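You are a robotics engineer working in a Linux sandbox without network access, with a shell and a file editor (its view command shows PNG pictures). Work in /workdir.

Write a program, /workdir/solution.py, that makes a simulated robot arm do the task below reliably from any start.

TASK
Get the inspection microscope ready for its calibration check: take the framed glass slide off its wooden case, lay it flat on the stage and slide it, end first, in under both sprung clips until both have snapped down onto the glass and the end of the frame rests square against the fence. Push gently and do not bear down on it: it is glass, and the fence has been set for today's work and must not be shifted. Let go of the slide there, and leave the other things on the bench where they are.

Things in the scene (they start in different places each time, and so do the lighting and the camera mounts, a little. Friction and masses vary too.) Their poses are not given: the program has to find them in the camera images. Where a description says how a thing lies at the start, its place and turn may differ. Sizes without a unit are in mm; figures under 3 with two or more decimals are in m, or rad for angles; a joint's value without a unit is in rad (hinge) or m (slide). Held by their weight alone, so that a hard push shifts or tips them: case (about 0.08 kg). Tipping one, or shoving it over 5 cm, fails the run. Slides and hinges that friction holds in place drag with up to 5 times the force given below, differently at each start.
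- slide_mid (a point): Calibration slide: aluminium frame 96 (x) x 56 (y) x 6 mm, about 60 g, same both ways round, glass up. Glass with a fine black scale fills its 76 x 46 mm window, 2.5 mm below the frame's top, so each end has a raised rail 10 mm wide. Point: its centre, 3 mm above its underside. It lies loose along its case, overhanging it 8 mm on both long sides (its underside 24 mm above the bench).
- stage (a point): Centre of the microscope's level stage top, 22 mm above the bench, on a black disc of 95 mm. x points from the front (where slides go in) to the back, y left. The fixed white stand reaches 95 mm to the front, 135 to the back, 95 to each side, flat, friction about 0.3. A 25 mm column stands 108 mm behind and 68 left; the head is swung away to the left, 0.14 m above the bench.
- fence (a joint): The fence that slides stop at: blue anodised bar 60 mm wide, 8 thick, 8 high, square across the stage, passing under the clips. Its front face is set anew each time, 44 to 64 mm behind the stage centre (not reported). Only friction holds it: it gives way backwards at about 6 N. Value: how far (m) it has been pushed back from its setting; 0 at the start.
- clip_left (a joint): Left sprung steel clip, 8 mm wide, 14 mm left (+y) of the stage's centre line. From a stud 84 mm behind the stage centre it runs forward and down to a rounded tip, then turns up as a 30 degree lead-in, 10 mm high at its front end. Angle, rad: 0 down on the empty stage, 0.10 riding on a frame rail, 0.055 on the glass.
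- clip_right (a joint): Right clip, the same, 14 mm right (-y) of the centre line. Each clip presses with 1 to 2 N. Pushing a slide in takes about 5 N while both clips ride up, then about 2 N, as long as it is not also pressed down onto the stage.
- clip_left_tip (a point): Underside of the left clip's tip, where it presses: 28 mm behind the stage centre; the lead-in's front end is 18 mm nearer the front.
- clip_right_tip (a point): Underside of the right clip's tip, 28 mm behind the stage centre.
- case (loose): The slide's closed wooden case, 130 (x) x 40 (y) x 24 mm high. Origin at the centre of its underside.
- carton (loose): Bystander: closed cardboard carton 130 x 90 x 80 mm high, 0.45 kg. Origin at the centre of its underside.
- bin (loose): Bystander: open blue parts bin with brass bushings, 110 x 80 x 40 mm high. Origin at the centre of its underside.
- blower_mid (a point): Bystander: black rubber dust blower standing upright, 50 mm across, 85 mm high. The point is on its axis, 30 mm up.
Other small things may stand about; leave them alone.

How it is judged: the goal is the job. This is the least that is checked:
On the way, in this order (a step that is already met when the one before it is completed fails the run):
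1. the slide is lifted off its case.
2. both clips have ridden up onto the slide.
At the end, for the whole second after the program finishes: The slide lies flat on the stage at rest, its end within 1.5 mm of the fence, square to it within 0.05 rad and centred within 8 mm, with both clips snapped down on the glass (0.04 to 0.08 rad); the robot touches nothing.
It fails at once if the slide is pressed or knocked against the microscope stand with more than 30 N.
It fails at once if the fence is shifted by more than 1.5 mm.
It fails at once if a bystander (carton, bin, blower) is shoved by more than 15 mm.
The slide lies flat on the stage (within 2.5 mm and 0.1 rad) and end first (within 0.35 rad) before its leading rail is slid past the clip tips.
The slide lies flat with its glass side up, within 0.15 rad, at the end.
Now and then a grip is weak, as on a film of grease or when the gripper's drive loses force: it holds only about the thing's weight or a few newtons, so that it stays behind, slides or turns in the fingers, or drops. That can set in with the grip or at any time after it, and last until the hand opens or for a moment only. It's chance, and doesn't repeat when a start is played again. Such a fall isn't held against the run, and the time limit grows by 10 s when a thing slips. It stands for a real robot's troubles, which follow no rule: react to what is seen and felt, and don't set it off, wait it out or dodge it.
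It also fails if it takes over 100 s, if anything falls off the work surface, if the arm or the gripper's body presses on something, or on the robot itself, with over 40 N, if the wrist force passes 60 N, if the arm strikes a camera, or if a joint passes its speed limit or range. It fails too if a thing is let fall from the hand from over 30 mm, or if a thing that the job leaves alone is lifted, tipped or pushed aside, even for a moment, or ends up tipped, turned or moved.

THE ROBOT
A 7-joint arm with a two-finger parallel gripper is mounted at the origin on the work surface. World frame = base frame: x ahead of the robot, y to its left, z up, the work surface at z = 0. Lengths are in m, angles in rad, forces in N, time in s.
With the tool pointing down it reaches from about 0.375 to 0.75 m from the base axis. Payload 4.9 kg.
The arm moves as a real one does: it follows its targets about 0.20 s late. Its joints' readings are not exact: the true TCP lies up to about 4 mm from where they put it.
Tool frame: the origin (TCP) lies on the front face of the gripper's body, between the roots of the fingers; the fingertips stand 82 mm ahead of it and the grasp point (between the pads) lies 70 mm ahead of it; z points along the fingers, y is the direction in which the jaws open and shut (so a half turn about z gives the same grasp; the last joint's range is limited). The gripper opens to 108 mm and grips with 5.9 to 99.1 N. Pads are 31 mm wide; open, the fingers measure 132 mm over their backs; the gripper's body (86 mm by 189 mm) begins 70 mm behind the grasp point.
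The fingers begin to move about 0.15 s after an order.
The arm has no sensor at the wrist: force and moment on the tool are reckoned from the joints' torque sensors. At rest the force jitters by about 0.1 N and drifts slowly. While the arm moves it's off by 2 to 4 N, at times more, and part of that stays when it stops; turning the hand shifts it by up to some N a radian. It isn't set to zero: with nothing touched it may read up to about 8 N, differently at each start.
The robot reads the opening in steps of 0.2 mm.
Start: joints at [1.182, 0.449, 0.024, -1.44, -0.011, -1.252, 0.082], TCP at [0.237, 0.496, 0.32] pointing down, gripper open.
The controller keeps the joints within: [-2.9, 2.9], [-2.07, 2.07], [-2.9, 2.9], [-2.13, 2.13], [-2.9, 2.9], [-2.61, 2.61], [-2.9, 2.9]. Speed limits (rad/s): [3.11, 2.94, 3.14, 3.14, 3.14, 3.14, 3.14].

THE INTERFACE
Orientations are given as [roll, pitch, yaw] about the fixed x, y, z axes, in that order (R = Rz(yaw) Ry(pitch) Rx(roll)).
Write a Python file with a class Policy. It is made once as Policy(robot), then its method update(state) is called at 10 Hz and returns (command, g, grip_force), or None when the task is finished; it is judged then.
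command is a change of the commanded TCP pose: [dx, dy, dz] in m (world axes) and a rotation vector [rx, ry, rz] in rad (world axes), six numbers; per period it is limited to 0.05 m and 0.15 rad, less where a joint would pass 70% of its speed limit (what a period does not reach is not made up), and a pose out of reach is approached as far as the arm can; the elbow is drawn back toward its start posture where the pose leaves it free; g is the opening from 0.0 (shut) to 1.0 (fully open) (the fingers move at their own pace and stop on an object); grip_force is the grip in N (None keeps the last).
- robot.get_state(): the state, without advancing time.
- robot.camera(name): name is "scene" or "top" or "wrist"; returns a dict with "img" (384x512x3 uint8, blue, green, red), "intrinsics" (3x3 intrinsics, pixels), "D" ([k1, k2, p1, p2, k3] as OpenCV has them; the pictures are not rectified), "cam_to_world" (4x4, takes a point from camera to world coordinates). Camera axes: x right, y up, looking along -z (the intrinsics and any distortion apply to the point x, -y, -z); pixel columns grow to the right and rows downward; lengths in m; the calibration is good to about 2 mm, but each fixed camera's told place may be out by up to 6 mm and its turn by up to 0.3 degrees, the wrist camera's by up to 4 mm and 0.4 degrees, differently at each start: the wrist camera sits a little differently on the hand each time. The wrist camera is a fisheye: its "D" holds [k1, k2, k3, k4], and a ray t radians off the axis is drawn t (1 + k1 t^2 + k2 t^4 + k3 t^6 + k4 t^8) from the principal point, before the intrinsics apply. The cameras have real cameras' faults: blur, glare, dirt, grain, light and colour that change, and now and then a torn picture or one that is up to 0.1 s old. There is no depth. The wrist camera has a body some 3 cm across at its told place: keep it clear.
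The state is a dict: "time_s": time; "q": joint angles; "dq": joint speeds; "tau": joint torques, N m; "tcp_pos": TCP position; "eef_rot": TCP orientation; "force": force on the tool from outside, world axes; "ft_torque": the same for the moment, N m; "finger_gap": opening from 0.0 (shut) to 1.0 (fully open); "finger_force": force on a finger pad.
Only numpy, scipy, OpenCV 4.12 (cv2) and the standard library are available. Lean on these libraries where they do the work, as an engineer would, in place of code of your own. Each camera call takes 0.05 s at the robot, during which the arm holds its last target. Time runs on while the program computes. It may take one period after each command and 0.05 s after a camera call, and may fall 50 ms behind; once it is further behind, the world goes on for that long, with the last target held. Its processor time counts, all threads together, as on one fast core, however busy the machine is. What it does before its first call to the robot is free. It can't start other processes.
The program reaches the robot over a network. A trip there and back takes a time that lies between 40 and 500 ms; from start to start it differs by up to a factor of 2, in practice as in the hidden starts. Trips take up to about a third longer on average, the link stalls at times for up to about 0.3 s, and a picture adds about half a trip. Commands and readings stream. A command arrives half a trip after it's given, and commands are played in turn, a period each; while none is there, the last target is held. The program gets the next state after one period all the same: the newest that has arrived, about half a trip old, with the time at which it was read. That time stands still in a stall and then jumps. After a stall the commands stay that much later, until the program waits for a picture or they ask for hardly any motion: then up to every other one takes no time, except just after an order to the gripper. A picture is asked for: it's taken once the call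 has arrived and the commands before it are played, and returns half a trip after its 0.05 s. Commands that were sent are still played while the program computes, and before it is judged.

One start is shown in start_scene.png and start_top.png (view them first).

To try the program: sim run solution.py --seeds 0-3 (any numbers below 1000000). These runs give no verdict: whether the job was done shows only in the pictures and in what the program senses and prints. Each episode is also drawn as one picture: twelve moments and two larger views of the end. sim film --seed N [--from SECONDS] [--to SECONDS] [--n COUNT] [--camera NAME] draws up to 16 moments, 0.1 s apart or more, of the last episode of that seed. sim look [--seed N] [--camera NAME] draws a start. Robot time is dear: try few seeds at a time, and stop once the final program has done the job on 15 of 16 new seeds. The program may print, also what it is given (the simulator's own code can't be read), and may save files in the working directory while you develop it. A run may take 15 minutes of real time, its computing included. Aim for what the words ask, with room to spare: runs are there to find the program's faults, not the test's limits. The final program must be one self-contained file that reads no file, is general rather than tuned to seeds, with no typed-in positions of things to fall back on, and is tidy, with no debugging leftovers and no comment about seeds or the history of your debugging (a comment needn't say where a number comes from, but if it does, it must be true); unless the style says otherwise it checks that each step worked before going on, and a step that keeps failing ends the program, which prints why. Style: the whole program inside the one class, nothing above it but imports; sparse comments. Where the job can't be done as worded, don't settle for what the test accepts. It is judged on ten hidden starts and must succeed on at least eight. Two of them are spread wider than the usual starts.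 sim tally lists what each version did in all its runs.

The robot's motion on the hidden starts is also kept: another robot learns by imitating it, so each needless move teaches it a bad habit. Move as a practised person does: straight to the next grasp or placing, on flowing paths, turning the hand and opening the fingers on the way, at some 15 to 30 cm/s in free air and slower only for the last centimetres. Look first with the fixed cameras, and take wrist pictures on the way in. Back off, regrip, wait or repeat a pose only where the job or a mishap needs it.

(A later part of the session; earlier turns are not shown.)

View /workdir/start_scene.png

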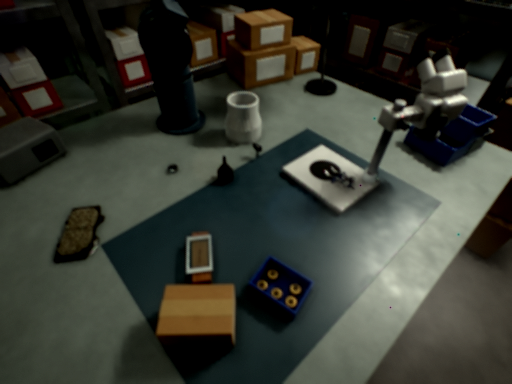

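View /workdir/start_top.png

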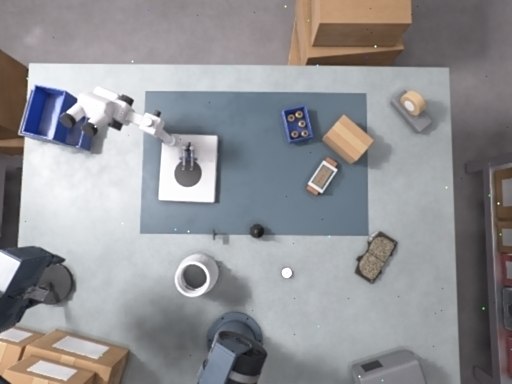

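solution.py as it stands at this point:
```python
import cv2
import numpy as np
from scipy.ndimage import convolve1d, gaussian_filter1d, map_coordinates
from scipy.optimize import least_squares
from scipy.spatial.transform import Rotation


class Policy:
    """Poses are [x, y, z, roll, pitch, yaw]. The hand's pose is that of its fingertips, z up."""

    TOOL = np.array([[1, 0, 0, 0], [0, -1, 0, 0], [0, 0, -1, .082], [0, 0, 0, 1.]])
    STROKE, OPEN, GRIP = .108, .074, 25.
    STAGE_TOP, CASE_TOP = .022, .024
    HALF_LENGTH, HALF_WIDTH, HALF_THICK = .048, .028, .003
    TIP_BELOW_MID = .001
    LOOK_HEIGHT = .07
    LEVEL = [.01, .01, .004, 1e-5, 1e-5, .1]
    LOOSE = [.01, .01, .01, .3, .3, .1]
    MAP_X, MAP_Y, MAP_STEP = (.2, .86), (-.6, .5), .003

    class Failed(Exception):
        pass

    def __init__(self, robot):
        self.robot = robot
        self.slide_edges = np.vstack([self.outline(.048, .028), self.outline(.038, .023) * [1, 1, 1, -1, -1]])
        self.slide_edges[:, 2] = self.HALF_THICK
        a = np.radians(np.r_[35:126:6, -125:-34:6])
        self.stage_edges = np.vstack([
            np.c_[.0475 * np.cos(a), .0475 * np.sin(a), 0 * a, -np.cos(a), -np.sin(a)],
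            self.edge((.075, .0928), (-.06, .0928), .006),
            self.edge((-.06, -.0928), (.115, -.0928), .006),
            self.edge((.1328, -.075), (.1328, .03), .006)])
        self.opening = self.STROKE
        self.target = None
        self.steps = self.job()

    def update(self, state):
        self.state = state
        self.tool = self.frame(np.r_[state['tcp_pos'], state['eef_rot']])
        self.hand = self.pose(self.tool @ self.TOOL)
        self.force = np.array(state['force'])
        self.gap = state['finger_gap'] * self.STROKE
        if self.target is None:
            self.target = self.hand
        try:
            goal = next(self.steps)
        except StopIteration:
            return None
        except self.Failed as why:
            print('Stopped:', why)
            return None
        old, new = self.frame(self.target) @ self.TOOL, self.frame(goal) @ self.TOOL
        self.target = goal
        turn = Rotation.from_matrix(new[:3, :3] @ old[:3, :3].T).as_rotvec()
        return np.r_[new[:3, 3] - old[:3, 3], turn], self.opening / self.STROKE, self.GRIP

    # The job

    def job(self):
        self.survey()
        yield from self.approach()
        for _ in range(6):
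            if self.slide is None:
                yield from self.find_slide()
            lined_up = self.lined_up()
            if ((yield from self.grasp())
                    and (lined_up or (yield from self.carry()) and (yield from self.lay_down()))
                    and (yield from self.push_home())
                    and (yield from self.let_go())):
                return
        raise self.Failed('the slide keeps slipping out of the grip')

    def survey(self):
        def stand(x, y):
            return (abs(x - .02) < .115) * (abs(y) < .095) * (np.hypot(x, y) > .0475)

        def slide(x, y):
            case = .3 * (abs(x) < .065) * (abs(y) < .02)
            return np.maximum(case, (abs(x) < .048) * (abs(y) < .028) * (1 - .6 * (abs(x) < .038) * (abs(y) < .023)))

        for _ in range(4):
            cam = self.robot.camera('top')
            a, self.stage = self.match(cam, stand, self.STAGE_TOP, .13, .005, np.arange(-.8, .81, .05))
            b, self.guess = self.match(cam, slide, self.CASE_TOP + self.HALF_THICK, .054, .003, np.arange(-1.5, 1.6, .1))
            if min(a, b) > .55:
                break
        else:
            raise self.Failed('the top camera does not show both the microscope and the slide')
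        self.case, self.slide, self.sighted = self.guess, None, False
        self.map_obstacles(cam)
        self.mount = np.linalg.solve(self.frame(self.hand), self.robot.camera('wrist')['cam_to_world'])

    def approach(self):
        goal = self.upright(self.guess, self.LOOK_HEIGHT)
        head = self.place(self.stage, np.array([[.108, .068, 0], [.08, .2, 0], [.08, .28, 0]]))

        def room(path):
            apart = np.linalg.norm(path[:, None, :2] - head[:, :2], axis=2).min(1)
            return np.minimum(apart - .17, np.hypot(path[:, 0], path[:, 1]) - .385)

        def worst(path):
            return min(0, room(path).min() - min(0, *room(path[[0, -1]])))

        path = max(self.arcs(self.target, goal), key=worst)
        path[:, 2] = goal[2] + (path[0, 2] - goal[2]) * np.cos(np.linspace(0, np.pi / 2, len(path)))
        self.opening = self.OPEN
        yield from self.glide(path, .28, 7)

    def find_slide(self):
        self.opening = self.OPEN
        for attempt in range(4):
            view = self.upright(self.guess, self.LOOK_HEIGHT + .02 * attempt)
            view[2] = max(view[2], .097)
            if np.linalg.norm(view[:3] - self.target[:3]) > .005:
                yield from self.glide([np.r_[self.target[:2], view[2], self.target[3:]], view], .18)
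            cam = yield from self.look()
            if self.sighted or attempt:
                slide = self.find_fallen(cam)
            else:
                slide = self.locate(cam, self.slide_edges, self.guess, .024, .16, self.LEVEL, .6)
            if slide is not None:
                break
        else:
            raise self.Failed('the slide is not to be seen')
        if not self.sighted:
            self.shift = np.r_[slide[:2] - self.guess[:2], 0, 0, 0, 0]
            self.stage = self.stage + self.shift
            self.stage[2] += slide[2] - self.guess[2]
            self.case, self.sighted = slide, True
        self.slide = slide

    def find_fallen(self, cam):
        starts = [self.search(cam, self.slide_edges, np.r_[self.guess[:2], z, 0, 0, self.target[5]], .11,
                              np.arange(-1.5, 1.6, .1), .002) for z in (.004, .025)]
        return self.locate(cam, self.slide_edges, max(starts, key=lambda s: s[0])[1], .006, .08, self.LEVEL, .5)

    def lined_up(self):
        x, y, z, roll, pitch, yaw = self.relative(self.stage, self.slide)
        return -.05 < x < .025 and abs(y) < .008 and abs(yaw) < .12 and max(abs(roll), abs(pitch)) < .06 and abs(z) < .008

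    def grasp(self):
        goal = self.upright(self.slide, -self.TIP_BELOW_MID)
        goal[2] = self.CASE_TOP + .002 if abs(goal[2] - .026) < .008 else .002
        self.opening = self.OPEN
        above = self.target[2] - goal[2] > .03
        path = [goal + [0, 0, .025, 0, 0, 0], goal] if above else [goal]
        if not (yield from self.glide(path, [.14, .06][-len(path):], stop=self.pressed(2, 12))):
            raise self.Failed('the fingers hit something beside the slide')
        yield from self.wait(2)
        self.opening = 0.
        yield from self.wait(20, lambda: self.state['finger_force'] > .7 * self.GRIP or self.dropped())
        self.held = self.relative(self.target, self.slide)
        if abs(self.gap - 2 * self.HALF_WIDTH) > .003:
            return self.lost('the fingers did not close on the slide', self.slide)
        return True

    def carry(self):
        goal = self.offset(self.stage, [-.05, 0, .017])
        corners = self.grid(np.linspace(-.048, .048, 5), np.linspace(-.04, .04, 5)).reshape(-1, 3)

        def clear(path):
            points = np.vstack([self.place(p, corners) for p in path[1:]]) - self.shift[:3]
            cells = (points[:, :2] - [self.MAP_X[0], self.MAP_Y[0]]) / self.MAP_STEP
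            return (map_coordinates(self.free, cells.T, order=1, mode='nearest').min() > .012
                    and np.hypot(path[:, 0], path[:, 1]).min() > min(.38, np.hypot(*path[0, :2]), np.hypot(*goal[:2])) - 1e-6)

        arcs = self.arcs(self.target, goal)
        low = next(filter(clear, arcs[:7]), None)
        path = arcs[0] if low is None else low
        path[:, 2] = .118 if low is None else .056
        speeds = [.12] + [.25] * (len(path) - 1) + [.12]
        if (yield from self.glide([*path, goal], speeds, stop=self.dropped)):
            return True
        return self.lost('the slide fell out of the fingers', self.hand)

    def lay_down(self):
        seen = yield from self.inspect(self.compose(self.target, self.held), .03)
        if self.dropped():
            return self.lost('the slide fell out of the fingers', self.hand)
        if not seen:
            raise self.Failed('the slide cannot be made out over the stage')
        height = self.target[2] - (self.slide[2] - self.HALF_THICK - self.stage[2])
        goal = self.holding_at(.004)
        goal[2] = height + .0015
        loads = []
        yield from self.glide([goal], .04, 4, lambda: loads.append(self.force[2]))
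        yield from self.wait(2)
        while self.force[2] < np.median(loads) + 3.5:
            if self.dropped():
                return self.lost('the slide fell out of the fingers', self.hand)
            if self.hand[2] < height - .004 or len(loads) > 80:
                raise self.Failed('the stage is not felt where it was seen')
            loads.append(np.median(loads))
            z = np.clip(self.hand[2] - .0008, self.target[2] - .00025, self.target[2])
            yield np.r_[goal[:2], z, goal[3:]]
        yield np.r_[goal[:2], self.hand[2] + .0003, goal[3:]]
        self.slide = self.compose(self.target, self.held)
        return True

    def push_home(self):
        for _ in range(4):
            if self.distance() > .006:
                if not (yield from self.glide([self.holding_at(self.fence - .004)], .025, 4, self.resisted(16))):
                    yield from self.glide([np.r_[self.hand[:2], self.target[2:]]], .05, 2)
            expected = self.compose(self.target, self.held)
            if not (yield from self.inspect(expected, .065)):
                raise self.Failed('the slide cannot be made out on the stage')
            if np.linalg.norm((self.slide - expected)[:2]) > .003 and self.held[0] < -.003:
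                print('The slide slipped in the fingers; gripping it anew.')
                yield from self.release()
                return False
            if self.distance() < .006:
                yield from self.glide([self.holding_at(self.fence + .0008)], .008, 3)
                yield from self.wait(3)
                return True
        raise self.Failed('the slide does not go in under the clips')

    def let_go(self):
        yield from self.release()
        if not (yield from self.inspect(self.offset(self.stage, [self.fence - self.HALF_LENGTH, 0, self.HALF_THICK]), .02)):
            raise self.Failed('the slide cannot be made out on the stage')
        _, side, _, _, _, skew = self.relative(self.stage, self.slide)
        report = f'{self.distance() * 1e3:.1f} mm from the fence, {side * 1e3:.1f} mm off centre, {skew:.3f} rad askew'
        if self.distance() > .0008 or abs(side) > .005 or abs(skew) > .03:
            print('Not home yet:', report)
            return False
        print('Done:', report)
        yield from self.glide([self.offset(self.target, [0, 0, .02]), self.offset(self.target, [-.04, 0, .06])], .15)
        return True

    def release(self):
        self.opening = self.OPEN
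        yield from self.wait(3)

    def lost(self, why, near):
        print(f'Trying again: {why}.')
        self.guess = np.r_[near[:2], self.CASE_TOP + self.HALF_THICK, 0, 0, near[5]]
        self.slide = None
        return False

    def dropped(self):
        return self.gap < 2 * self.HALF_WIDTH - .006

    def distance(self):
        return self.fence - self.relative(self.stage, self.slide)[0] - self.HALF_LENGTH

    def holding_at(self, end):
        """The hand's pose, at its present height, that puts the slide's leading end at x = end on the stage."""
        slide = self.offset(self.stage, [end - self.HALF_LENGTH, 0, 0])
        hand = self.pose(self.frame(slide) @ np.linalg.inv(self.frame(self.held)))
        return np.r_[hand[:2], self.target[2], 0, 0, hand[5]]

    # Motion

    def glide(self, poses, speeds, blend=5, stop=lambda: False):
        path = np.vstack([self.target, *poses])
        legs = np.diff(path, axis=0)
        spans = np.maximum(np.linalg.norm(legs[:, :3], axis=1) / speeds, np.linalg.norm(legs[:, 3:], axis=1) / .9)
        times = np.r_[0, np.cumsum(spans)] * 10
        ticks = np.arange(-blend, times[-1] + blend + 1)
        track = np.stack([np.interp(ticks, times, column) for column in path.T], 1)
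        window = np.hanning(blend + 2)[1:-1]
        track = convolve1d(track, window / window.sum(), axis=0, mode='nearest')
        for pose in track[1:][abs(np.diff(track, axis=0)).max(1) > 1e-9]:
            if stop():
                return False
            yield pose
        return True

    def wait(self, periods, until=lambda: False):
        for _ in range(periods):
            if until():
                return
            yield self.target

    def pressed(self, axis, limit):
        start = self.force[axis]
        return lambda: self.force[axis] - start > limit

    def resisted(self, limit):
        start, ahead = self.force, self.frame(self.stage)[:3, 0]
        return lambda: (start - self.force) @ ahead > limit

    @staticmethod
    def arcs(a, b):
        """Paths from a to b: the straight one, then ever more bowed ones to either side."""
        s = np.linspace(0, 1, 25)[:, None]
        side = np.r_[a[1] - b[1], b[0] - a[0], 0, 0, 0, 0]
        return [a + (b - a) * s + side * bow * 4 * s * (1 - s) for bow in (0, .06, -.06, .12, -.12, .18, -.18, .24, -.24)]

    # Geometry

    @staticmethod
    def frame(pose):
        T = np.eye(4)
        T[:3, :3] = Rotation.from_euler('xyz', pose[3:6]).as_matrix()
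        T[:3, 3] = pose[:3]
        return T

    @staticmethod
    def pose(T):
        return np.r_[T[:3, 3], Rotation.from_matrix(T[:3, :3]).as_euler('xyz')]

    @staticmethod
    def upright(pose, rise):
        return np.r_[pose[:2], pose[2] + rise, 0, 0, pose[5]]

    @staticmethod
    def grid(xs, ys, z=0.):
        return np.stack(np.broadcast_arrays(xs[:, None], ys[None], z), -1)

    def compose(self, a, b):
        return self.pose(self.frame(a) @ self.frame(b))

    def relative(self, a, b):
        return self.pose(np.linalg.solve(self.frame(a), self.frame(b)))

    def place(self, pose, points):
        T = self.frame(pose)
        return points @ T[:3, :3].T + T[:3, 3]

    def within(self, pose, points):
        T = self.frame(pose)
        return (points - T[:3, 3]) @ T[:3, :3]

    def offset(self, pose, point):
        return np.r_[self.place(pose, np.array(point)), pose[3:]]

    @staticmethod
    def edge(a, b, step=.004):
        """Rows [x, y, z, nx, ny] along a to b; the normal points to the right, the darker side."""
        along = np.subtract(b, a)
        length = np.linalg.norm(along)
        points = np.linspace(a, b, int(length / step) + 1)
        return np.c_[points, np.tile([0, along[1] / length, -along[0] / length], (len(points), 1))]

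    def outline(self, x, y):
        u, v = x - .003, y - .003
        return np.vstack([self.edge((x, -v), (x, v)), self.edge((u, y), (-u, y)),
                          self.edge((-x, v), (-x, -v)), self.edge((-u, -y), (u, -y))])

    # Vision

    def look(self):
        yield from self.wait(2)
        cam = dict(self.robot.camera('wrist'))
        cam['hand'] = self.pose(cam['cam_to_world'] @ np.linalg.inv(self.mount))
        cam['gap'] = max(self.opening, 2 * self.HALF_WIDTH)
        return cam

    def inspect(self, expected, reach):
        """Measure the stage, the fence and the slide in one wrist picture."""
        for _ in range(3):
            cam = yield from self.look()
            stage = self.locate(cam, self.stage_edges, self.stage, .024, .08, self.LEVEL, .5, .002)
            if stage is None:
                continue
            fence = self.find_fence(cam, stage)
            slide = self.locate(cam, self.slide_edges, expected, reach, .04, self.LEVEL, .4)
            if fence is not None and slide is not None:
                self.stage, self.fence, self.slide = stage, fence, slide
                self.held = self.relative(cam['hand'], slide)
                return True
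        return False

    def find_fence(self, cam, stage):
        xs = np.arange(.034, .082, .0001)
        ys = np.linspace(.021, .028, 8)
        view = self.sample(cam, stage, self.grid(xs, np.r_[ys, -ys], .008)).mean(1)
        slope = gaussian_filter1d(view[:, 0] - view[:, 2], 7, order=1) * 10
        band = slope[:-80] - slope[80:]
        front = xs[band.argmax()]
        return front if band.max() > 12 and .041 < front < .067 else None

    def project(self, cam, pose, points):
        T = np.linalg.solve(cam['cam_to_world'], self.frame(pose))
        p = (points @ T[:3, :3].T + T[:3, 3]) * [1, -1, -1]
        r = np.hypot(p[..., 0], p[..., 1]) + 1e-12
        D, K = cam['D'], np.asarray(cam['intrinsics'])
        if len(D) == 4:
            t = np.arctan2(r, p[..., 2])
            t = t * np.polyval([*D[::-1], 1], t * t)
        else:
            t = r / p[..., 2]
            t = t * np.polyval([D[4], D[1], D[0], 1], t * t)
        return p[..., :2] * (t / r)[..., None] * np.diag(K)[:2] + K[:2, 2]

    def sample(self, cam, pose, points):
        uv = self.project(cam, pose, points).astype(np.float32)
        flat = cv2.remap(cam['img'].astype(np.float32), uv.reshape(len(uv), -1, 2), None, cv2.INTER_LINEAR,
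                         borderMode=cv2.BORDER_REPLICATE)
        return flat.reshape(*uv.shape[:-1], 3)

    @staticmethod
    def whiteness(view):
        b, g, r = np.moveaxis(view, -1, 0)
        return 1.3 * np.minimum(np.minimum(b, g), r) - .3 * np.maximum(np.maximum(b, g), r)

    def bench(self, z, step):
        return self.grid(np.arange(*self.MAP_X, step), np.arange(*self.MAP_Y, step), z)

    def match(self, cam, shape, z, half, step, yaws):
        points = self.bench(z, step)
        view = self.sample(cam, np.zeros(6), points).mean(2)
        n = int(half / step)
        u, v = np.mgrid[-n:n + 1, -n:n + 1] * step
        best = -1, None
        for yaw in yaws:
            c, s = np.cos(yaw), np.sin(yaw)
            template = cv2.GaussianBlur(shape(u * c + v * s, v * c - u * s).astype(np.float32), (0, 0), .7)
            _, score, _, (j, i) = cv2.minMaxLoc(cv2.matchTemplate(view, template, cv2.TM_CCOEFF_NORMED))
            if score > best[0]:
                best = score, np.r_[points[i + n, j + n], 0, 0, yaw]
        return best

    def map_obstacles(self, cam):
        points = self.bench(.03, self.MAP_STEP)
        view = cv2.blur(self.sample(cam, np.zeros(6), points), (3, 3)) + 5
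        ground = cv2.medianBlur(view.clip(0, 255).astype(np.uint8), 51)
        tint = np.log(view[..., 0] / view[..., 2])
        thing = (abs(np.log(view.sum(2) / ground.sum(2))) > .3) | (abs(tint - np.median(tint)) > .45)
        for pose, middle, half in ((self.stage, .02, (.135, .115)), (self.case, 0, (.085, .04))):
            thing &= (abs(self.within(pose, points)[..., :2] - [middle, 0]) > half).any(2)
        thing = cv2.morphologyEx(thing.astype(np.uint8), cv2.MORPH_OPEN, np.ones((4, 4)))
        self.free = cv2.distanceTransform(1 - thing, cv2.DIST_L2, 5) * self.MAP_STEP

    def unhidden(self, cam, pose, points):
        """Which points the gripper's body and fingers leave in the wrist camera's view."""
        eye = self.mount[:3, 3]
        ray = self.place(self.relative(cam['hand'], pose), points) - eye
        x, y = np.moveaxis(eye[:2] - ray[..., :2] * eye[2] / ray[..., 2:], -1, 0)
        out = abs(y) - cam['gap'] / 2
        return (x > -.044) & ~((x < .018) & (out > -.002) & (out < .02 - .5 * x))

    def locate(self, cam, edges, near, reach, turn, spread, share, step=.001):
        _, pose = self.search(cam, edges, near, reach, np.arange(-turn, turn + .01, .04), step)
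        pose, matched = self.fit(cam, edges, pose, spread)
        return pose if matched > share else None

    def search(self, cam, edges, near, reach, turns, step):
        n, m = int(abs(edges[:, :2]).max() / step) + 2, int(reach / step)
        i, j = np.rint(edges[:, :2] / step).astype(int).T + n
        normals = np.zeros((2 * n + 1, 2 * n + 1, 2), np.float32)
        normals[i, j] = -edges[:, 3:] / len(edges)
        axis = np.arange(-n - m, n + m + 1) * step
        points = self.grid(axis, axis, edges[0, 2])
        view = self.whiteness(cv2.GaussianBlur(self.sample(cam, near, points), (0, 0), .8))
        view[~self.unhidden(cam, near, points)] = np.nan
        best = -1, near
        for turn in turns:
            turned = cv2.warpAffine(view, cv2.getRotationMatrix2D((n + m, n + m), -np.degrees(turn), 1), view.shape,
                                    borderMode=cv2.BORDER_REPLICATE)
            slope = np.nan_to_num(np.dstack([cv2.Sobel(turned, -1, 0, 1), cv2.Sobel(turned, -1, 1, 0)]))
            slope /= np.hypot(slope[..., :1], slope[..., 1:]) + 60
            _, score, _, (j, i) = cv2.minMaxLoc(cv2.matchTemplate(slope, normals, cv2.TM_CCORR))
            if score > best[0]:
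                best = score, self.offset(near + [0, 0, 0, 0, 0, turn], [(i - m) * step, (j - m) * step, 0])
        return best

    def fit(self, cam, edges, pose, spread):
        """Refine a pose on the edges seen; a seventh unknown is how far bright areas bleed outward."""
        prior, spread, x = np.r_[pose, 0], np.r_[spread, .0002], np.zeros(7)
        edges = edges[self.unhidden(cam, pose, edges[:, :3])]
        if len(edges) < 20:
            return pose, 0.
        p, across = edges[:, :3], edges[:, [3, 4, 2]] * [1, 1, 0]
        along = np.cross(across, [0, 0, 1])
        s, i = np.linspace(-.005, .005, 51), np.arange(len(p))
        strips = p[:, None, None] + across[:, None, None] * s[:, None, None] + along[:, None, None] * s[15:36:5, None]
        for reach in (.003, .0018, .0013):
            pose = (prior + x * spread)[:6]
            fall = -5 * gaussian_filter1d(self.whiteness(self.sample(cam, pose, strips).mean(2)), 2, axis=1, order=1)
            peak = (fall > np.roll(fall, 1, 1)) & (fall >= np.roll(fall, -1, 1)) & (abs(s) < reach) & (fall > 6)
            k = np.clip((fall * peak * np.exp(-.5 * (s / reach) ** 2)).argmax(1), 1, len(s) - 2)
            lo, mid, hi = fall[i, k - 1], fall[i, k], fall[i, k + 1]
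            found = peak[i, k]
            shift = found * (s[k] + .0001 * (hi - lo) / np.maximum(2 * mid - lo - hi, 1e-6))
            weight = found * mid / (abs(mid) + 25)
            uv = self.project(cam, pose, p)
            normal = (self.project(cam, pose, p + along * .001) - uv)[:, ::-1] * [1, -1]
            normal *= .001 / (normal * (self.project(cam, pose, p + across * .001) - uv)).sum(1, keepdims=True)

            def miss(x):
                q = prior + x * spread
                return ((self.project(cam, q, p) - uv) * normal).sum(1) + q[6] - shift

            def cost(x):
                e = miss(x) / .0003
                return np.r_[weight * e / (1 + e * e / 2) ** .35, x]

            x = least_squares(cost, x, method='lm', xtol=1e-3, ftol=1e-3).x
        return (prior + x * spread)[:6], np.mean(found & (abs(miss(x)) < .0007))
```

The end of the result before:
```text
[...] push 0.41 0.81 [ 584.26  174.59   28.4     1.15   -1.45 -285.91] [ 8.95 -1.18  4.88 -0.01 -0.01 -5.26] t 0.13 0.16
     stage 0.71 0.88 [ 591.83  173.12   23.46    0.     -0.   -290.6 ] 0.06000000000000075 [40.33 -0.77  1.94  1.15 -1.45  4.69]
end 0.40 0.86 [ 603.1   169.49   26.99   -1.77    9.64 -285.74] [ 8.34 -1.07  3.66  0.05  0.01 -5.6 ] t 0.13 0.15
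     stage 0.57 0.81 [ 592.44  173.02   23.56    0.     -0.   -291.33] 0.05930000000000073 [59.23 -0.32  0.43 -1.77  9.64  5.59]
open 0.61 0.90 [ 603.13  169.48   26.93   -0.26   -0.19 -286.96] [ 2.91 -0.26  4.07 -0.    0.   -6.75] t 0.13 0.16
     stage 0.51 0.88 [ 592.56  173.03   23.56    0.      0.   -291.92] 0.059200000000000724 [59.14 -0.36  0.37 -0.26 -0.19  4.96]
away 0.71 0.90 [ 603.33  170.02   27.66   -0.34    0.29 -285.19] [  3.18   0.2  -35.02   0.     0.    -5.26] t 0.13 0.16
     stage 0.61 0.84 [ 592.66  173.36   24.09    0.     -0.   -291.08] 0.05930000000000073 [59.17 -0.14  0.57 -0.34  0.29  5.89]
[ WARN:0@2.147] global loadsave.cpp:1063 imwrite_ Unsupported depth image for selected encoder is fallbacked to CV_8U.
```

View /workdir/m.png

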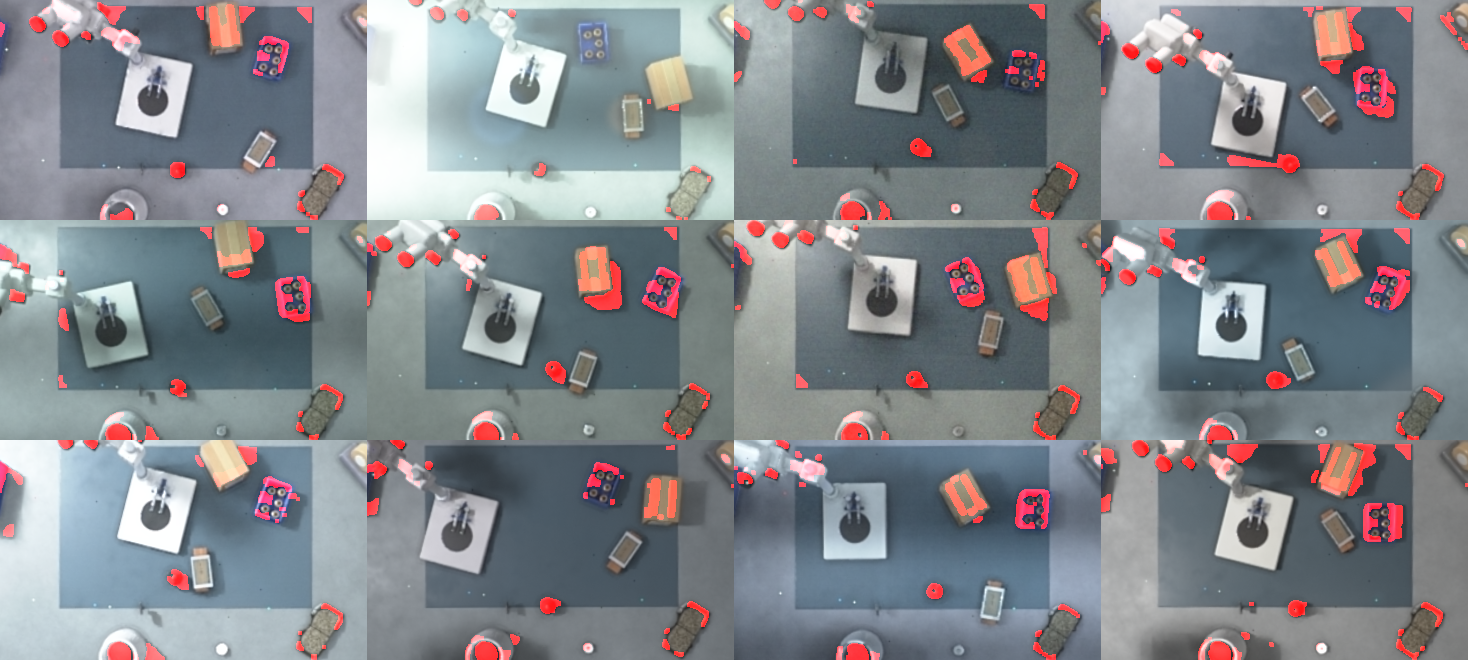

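```bash
cd /workdir; python3 - <<'E'
s=open('solution.py').read()
a=s.index("        tint = np.log(view[..., 0]");b=s.index("        for pose, middle, half in")
s=s[:a]+'''        b, g, r = np.moveaxis(np.log(view / np.median(view, (0, 1))), -1, 0)
        thing = (abs(np.log(view.sum(2) / ground.sum(2))) > .28) | (r - b > .33) | (b - g > .22)
'''+s[b:]
s=s.replace('''        height = self.target[2] - (self.slide[2] - self.HALF_THICK - self.stage[2])
''','''        height = self.STAGE_TOP + self.HALF_THICK - self.TIP_BELOW_MID
''')
open('solution.py','w').write(s)
E
cat > wrap.py <<'E'

import pickle, os, time
class _R:
    def __init__(s,r,o): s.r,s.o=r,o
    def camera(s,n):
        c=s.r.camera(n)
        if n!='wrist': s.o.pics.append(dict(c,tag=n))
        return c
class Policy(Base):
    def __init__(s,robot):
        s.pics=[];s.log=[];s.phase='';np.set_printoptions(suppress=True,precision=2,linewidth=150)
        super().__init__(_R(robot,s))
    def look(s):
        c=yield from super().look()
        s.pics.append(dict(c,tag=s.phase,t=s.state['time_s'],mount=s.mount,stage=s.stage,guess=s.guess,slide=s.slide,target=s.target))
        return c
    def inspect(s,*a):
        ok=yield from super().inspect(*a)
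        if ok: print('  %.1f'%s.state['time_s'],s.phase,'fence %.1f gap %.2f'%(s.fence*1e3,s.distance()*1e3),'held',s.held*1e3,'rel',s.relative(s.stage,s.slide)*1e3,'stage z %.1f'%(s.stage[2]*1e3))
        return ok
    def update(s,st):
        r=super().update(st)
        s.log.append(dict(st,target=s.target,hand=s.hand,phase=s.phase,opening=s.opening))
        if r is None:
            f='d/%d_%d.pkl'%(time.time()%1e5,os.getpid());pickle.dump((s.log,s.pics),open(f,'wb'));print(f)
        return r
    def release(s):
        yield from super().release()
    def let_go(s):
        g=super().let_go()
        if not TOUCH: return (yield from g)
        yield from s.release()
        yield from s.inspect(s.offset(s.stage,[s.fence-.048,0,.003]),.02)
        f=s.force[2]
        for i in range(60):
            if s.force[2]>f+4.5:break
            yield np.r_[s.target[:2],np.clip(s.hand[2]-.0009,s.target[2]-.0003,s.target[2]),s.target[3:]]
        print('  TIP touch at %.2f'%(s.hand[2]*1e3),s.force[2]-f)
        yield from s.glide([s.target+[0,0,.02,0,0,0]],.1)
        return True
def _w(n):
    f=getattr(Policy,n)
    def g(s,*a):
        s.phase=n;r=yield from f(s,*a)
        if n in('find_slide','lay_down'):print('  %.1f'%s.state['time_s'],n,None if s.slide is None else s.slide*1e3,'hand z %.2f'%(s.hand[2]*1e3))
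        return r
    setattr(Policy,n,g)
for n in 'approach find_slide grasp carry lay_down push_home let_go'.split():_w(n)
E
cat > mk.sh <<'E'
sed 's/^class Policy:/class Base:/' solution.py > dev.py; echo "TOUCH=${1:-0}" >> dev.py; cat wrap.py >> dev.py; [ -n "$2" ] && cat $2 >> dev.py; true
E
rm -f d/*; sh mk.sh 1; sim run dev.py --seeds 1-3
```

```text
seed 1: ran (20.5 s, 0.44 s of it while the program computed)
  peaks (forces smoothed over 0.04 s; joint_speed as a share of its limit): {'wrist_N': 12.59, 'joint_speed': 0.21}
  printed:
      4.4 find_slide [ 483.01 -272.03   28.6    -0.     -0.    -30.14] hand z 98.44
      9.4 lay_down fence 50.3 gap 48.33 held [-0.35  2.43  3.34  0.67 -0.48  6.81] rel [-46.03  -3.89  20.78   0.     0.   -11.21] stage z 23.6
      12.2 lay_down [433.61 145.05  27.55   0.67  -0.48 267.58] hand z 23.87
      14.3 push_home fence 49.5 gap 4.25 held [-0.38  2.39  2.71  0.73 -0.53  8.05] rel [-2.75 -0.27  4.26  0.67 -0.48  2.22] stage z 22.6
      16.3 let_go fence 49.5 gap 1.25 held [-3.57  2.29  2.72 -0.07  2.24  5.85] rel [ 0.25 -0.04  4.71  0.    0.   -2.19] stage z 22.5
      TIP touch at 21.72 6.166286465670928
    d/18753_5254.pkl
seed 2: ran (17.79 s, 0.57 s of it while the program computed)
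  peaks (forces smoothed over 0.04 s; joint_speed as a share of its limit): {'wrist_N': 9.59, 'joint_speed': 0.23}
  printed:
      4.1 find_slide [ 440.94 -143.06   27.48   -0.     -0.     21.58] hand z 101.17
      8.7 lay_down fence 56.1 gap 56.83 held [-2.28  1.28 -6.81 -0.36  1.1  -1.05] rel [-48.73   0.57  11.39  -0.     0.    -1.11] stage z 22.6
      12.0 lay_down [ 529.59  114.96   17.24   -0.36    1.1  -249.18] hand z 23.71
    Stopped: the slide cannot be made out on the stage
    d/18752_5252.pkl
seed 3: ran (17.9 s, 0.53 s of it while the program computed)
  peaks (forces smoothed over 0.04 s; joint_speed as a share of its limit): {'wrist_N': 17.64, 'joint_speed': 0.22}
  printed:
      4.5 find_slide [ 453.27 -311.98   30.39   -0.     -0.    164.73] hand z 99.24
      9.8 lay_down fence 45.7 gap 43.59 held [ 0.28 -0.25  4.04 -0.16 -0.23 -0.39] rel [-45.89  -3.07  22.88   0.     0.     3.86] stage z 24.3
      12.8 lay_down [466.76 132.46  28.34  -0.16  -0.23  44.77] hand z 23.94
    Stopped: the slide cannot be made out on the stage
    d/18752_5253.pkl
seed 1 drawn, picture: /workdir/pics/film_17_1.png
seed 2 drawn, picture: /workdir/pics/film_17_2.png
seed 3 drawn, picture: /workdir/pics/film_17_3.png
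3 run
```

```bash
cd /workdir; cat > show.py <<'E'
import pickle,cv2,numpy as np,sys
R=[]
for f in sys.argv[1:]:
    log,pics=pickle.load(open(f,'rb'))
    I=[cv2.resize(c['img'][50:290,160:330],None,fx=2,fy=2,interpolation=cv2.INTER_CUBIC) for c in pics if 't' in c][:6]
    I+=[I[0]*0]*(6-len(I));R.append(np.hstack(I))
cv2.imwrite('m.png',np.vstack(R))
E
cat > lg.py <<'E'
import pickle,numpy as np,sys
np.set_printoptions(suppress=True,precision=2,linewidth=150,floatmode='fixed')
log,pics=pickle.load(open(sys.argv[1],'rb'))
for l in log:
    if float(sys.argv[2])<l['time_s']<float(sys.argv[3]): print('%.2f'%l['time_s'],l['phase'][:5],l['target'][:3]*1e3,l['hand'][:3]*1e3,np.round(l['force'],1),'%.1f %.1f'%(l['finger_gap']*108,l['finger_force']))
E
python3 show.py d/18753_5254.pkl d/18752_5252.pkl d/18752_5253.pkl; python3 lg.py d/18752_5253.pkl 8.5 15.5
```

View /workdir/m.png

```text
8.59 carry [505.77  -9.49  56.00] [ 509.45 -127.29   56.60] [ 1.80 -1.00 -0.80] 55.6 25.0
8.69 carry [501.38  15.08  56.00] [ 511.31 -102.38   56.59] [ 0.50 -1.90  0.30] 55.6 25.0
8.79 carry [495.77  39.40  56.00] [511.83 -77.41  56.60] [ 1.10 -1.50  0.20] 55.6 25.0
8.89 carry [488.99  63.43  56.00] [511.02 -52.44  56.59] [ 1.60 -1.20 -0.20] 55.6 25.0
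8.99 carry [481.24  86.87  55.86] [508.88 -27.55  56.60] [ 1.40 -2.10 -0.50] 55.6 25.0
9.09 carry [473.61 107.54  54.45] [505.44  -2.80  56.60] [ 0.70 -2.20 -1.30] 55.6 25.0
9.19 carry [467.90 121.97  50.91] [500.75  21.74  56.60] [ 0.50 -1.20 -0.50] 55.6 25.0
9.29 carry [465.03 128.87  46.51] [494.86  46.02  56.60] [ 1.10 -0.30 -1.00] 55.6 25.0
9.39 carry [464.33 130.52  43.38] [487.94  69.79  56.50] [ 1.40 -2.60 -1.70] 55.6 25.0
9.49 carry [464.33 130.52  42.39] [480.58  91.99  55.79] [ 2.10 -0.80  1.40] 55.6 25.0
9.59 lay_d [464.33 130.52  42.39] [473.90 110.27  53.80] [-0.10 -0.00 -1.10] 55.6 25.0
9.69 lay_d [464.33 130.52  42.39] [469.33 122.17  51.07] [ 0.40 -0.70  0.80] 55.6 25.0
9.79 lay_d [464.40 130.59  41.84] [466.56 127.39  47.32] [ 1.40 -0.80 -0.70] 55.6 25.0
10.28 lay_d [464.65 130.85  39.87] [464.44 130.46  42.48] [ 1.60 -1.40  0.50] 55.6 25.0
10.38 lay_d [465.08 131.28  36.48] [464.42 130.46  42.45] [ 1.40 -1.40  0.40] 55.6 25.0
10.47 lay_d [465.58 131.79  32.55] [464.43 130.48  42.43] [ 1.00 -1.40  0.40] 55.6 25.0
10.57 lay_d [466.03 132.24  29.00] [464.55 130.60  42.23] [ 0.80 -0.80  0.60] 55.6 25.0
10.68 lay_d [466.33 132.55  26.61] [464.79 130.83  41.11] [ 1.10 -1.50 -0.40] 55.6 25.0
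10.78 lay_d [466.45 132.67  25.66] [465.06 131.12  38.66] [ 1.60 -1.70  0.10] 55.6 25.0
10.88 lay_d [466.47 132.69  25.50] [465.35 131.48  35.23] [ 1.70 -1.70  1.00] 55.6 25.0
10.97 lay_d [466.47 132.69  25.50] [465.64 131.87  31.60] [ 1.30 -0.30 -0.80] 55.6 25.0
11.07 lay_d [466.47 132.69  25.50] [465.91 132.20  28.61] [ 2.00 -1.30 -0.90] 55.6 25.0
11.18 lay_d [466.47 132.69  25.50] [466.15 132.43  26.77] [ 1.80 -1.40 -0.30] 55.6 25.0
11.28 lay_d [466.47 132.69  25.25] [466.36 132.58  26.01] [ 1.30 -1.50 -1.00] 55.6 25.0
11.38 lay_d [466.47 132.69  25.00] [466.52 132.66  25.80] [ 1.20 -1.50 -0.90] 55.6 25.0
11.47 lay_d [466.47 132.69  24.86] [466.54 132.68  25.66] [ 0.90 -1.40 -1.50] 55.6 25.0
11.57 lay_d [466.47 132.69  24.72] [466.51 132.68  25.52] [ 0.60 -1.30 -1.30] 55.6 25.0
11.68 lay_d [466.47 132.69  24.57] [466.51 132.68  25.37] [ 0.60 -1.50 -1.40] 55.6 25.0
11.78 lay_d [466.47 132.69  24.41] [466.53 132.70  25.21] [ 0.60 -1.50 -1.30] 55.6 25.0
11.88 lay_d [466.47 132.69  24.27] [466.54 132.70  25.07] [ 0.60 -1.50 -1.50] 55.6 25.0
11.97 lay_d [466.47 132.69  24.13] [466.56 132.70  24.93] [ 0.90 -1.30 -1.60] 55.6 25.0
12.07 lay_d [466.47 132.69  23.99] [466.56 132.71  24.79] [ 0.80 -1.40 -1.60] 55.6 25.0
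12.18 lay_d [466.47 132.69  23.86] [466.58 132.72  24.66] [ 1.20 -1.10 -1.50] 55.6 25.0
12.28 lay_d [466.47 132.69  23.72] [466.58 132.72  24.52] [ 1.20 -1.20 -1.50] 55.6 25.0
12.38 lay_d [466.47 132.69  23.51] [466.54 132.70  24.31] [ 0.80 -1.50 -1.30] 55.6 25.0
12.47 lay_d [466.47 132.69  23.35] [466.54 132.70  24.15] [ 0.70 -1.50 -1.10] 55.6 25.0
12.57 lay_d [466.47 132.69  23.26] [466.55 132.70  24.06] [ 0.50 -0.80  1.60] 55.6 25.0
12.68 lay_d [466.47 132.69  24.29] [466.55 132.70  23.99] [-0.30 -1.10  5.20] 55.6 25.0
12.78 push_ [466.82 132.71  24.29] [466.56 132.70  23.94] [-1.30 -1.00  9.50] 55.6 25.0
12.88 push_ [468.07 132.77  24.29] [466.56 132.70  23.88] [-2.30 -0.70 13.20] 55.6 25.0
12.97 push_ [470.22 132.86  24.29] [466.57 132.69  23.85] [-2.90 -0.70 16.30] 55.6 25.0
13.07 push_ [472.72 132.97  24.29] [466.63 132.70  23.90] [-2.70 -0.80 11.50] 55.6 25.0
13.18 push_ [475.22 133.09  24.29] [466.67 132.69  23.91] [-1.70 -0.00 11.20] 55.6 25.0
13.28 push_ [477.71 133.20  24.29] [466.89 132.67  24.02] [-1.50 -1.30  3.20] 55.6 25.0
13.38 push_ [480.21 133.31  24.29] [468.59 132.69  24.13] [ 1.70 -0.40 -2.40] 55.6 25.0
13.47 push_ [482.71 133.42  24.29] [470.85 132.81  24.14] [ 0.60 -1.00 -0.40] 55.6 25.0
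13.57 push_ [485.21 133.53  24.29] [473.32 132.92  24.14] [ 1.70 -0.10 -1.40] 55.6 25.0
13.68 push_ [487.70 133.65  24.29] [475.82 133.04  24.17] [ 1.80 -0.10 -0.40] 55.6 25.0
13.78 push_ [490.20 133.76  24.29] [478.34 133.18  24.22] [-0.30 -1.30  0.70] 55.6 25.0
13.88 push_ [492.70 133.87  24.29] [480.69 133.29  24.22] [ 0.30 -0.80 -1.70] 55.6 25.0
13.97 push_ [495.20 133.98  24.29] [482.28 133.25  24.07] [-2.80 -0.70  1.40] 55.6 25.0
14.07 push_ [497.69 134.09  24.29] [484.95 133.39  24.11] [-3.70  0.30 -0.20] 55.6 25.0
14.18 push_ [500.19 134.20  24.29] [487.41 133.50  24.09] [-4.60 -0.00  0.40] 55.6 25.0
14.28 push_ [502.37 134.30  24.29] [489.56 133.55  24.06] [-5.60 -1.20  0.60] 55.6 25.0
14.38 push_ [503.69 134.36  24.29] [493.60 133.96  24.28] [ 0.50 -2.30 -2.70] 55.6 25.0
14.47 push_ [504.11 134.38  24.29] [496.17 134.11  24.28] [-0.60 -1.60 -2.70] 55.6 25.0
14.57 push_ [504.14 134.38  24.29] [498.46 134.16  24.25] [-2.90 -1.20 -2.90] 55.6 25.0
14.68 push_ [504.14 134.38  24.29] [500.79 134.25  24.27] [-1.50 -0.10 -3.90] 55.6 25.0
14.78 push_ [504.14 134.38  24.29] [503.48 134.48  24.43] [ 2.00 -1.00 -3.60] 55.6 25.0
14.88 push_ [504.14 134.38  24.29] [503.76 134.47  24.33] [-0.20 -1.10 -3.90] 55.6 25.0
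15.38 push_ [504.14 134.38  24.29] [503.99 134.32  24.24] [-1.60 -1.60 -2.90] 55.6 25.0
15.48 push_ [504.14 134.38  24.29] [504.01 134.32  24.25] [-1.60 -1.60 -3.20] 55.6 25.0
```

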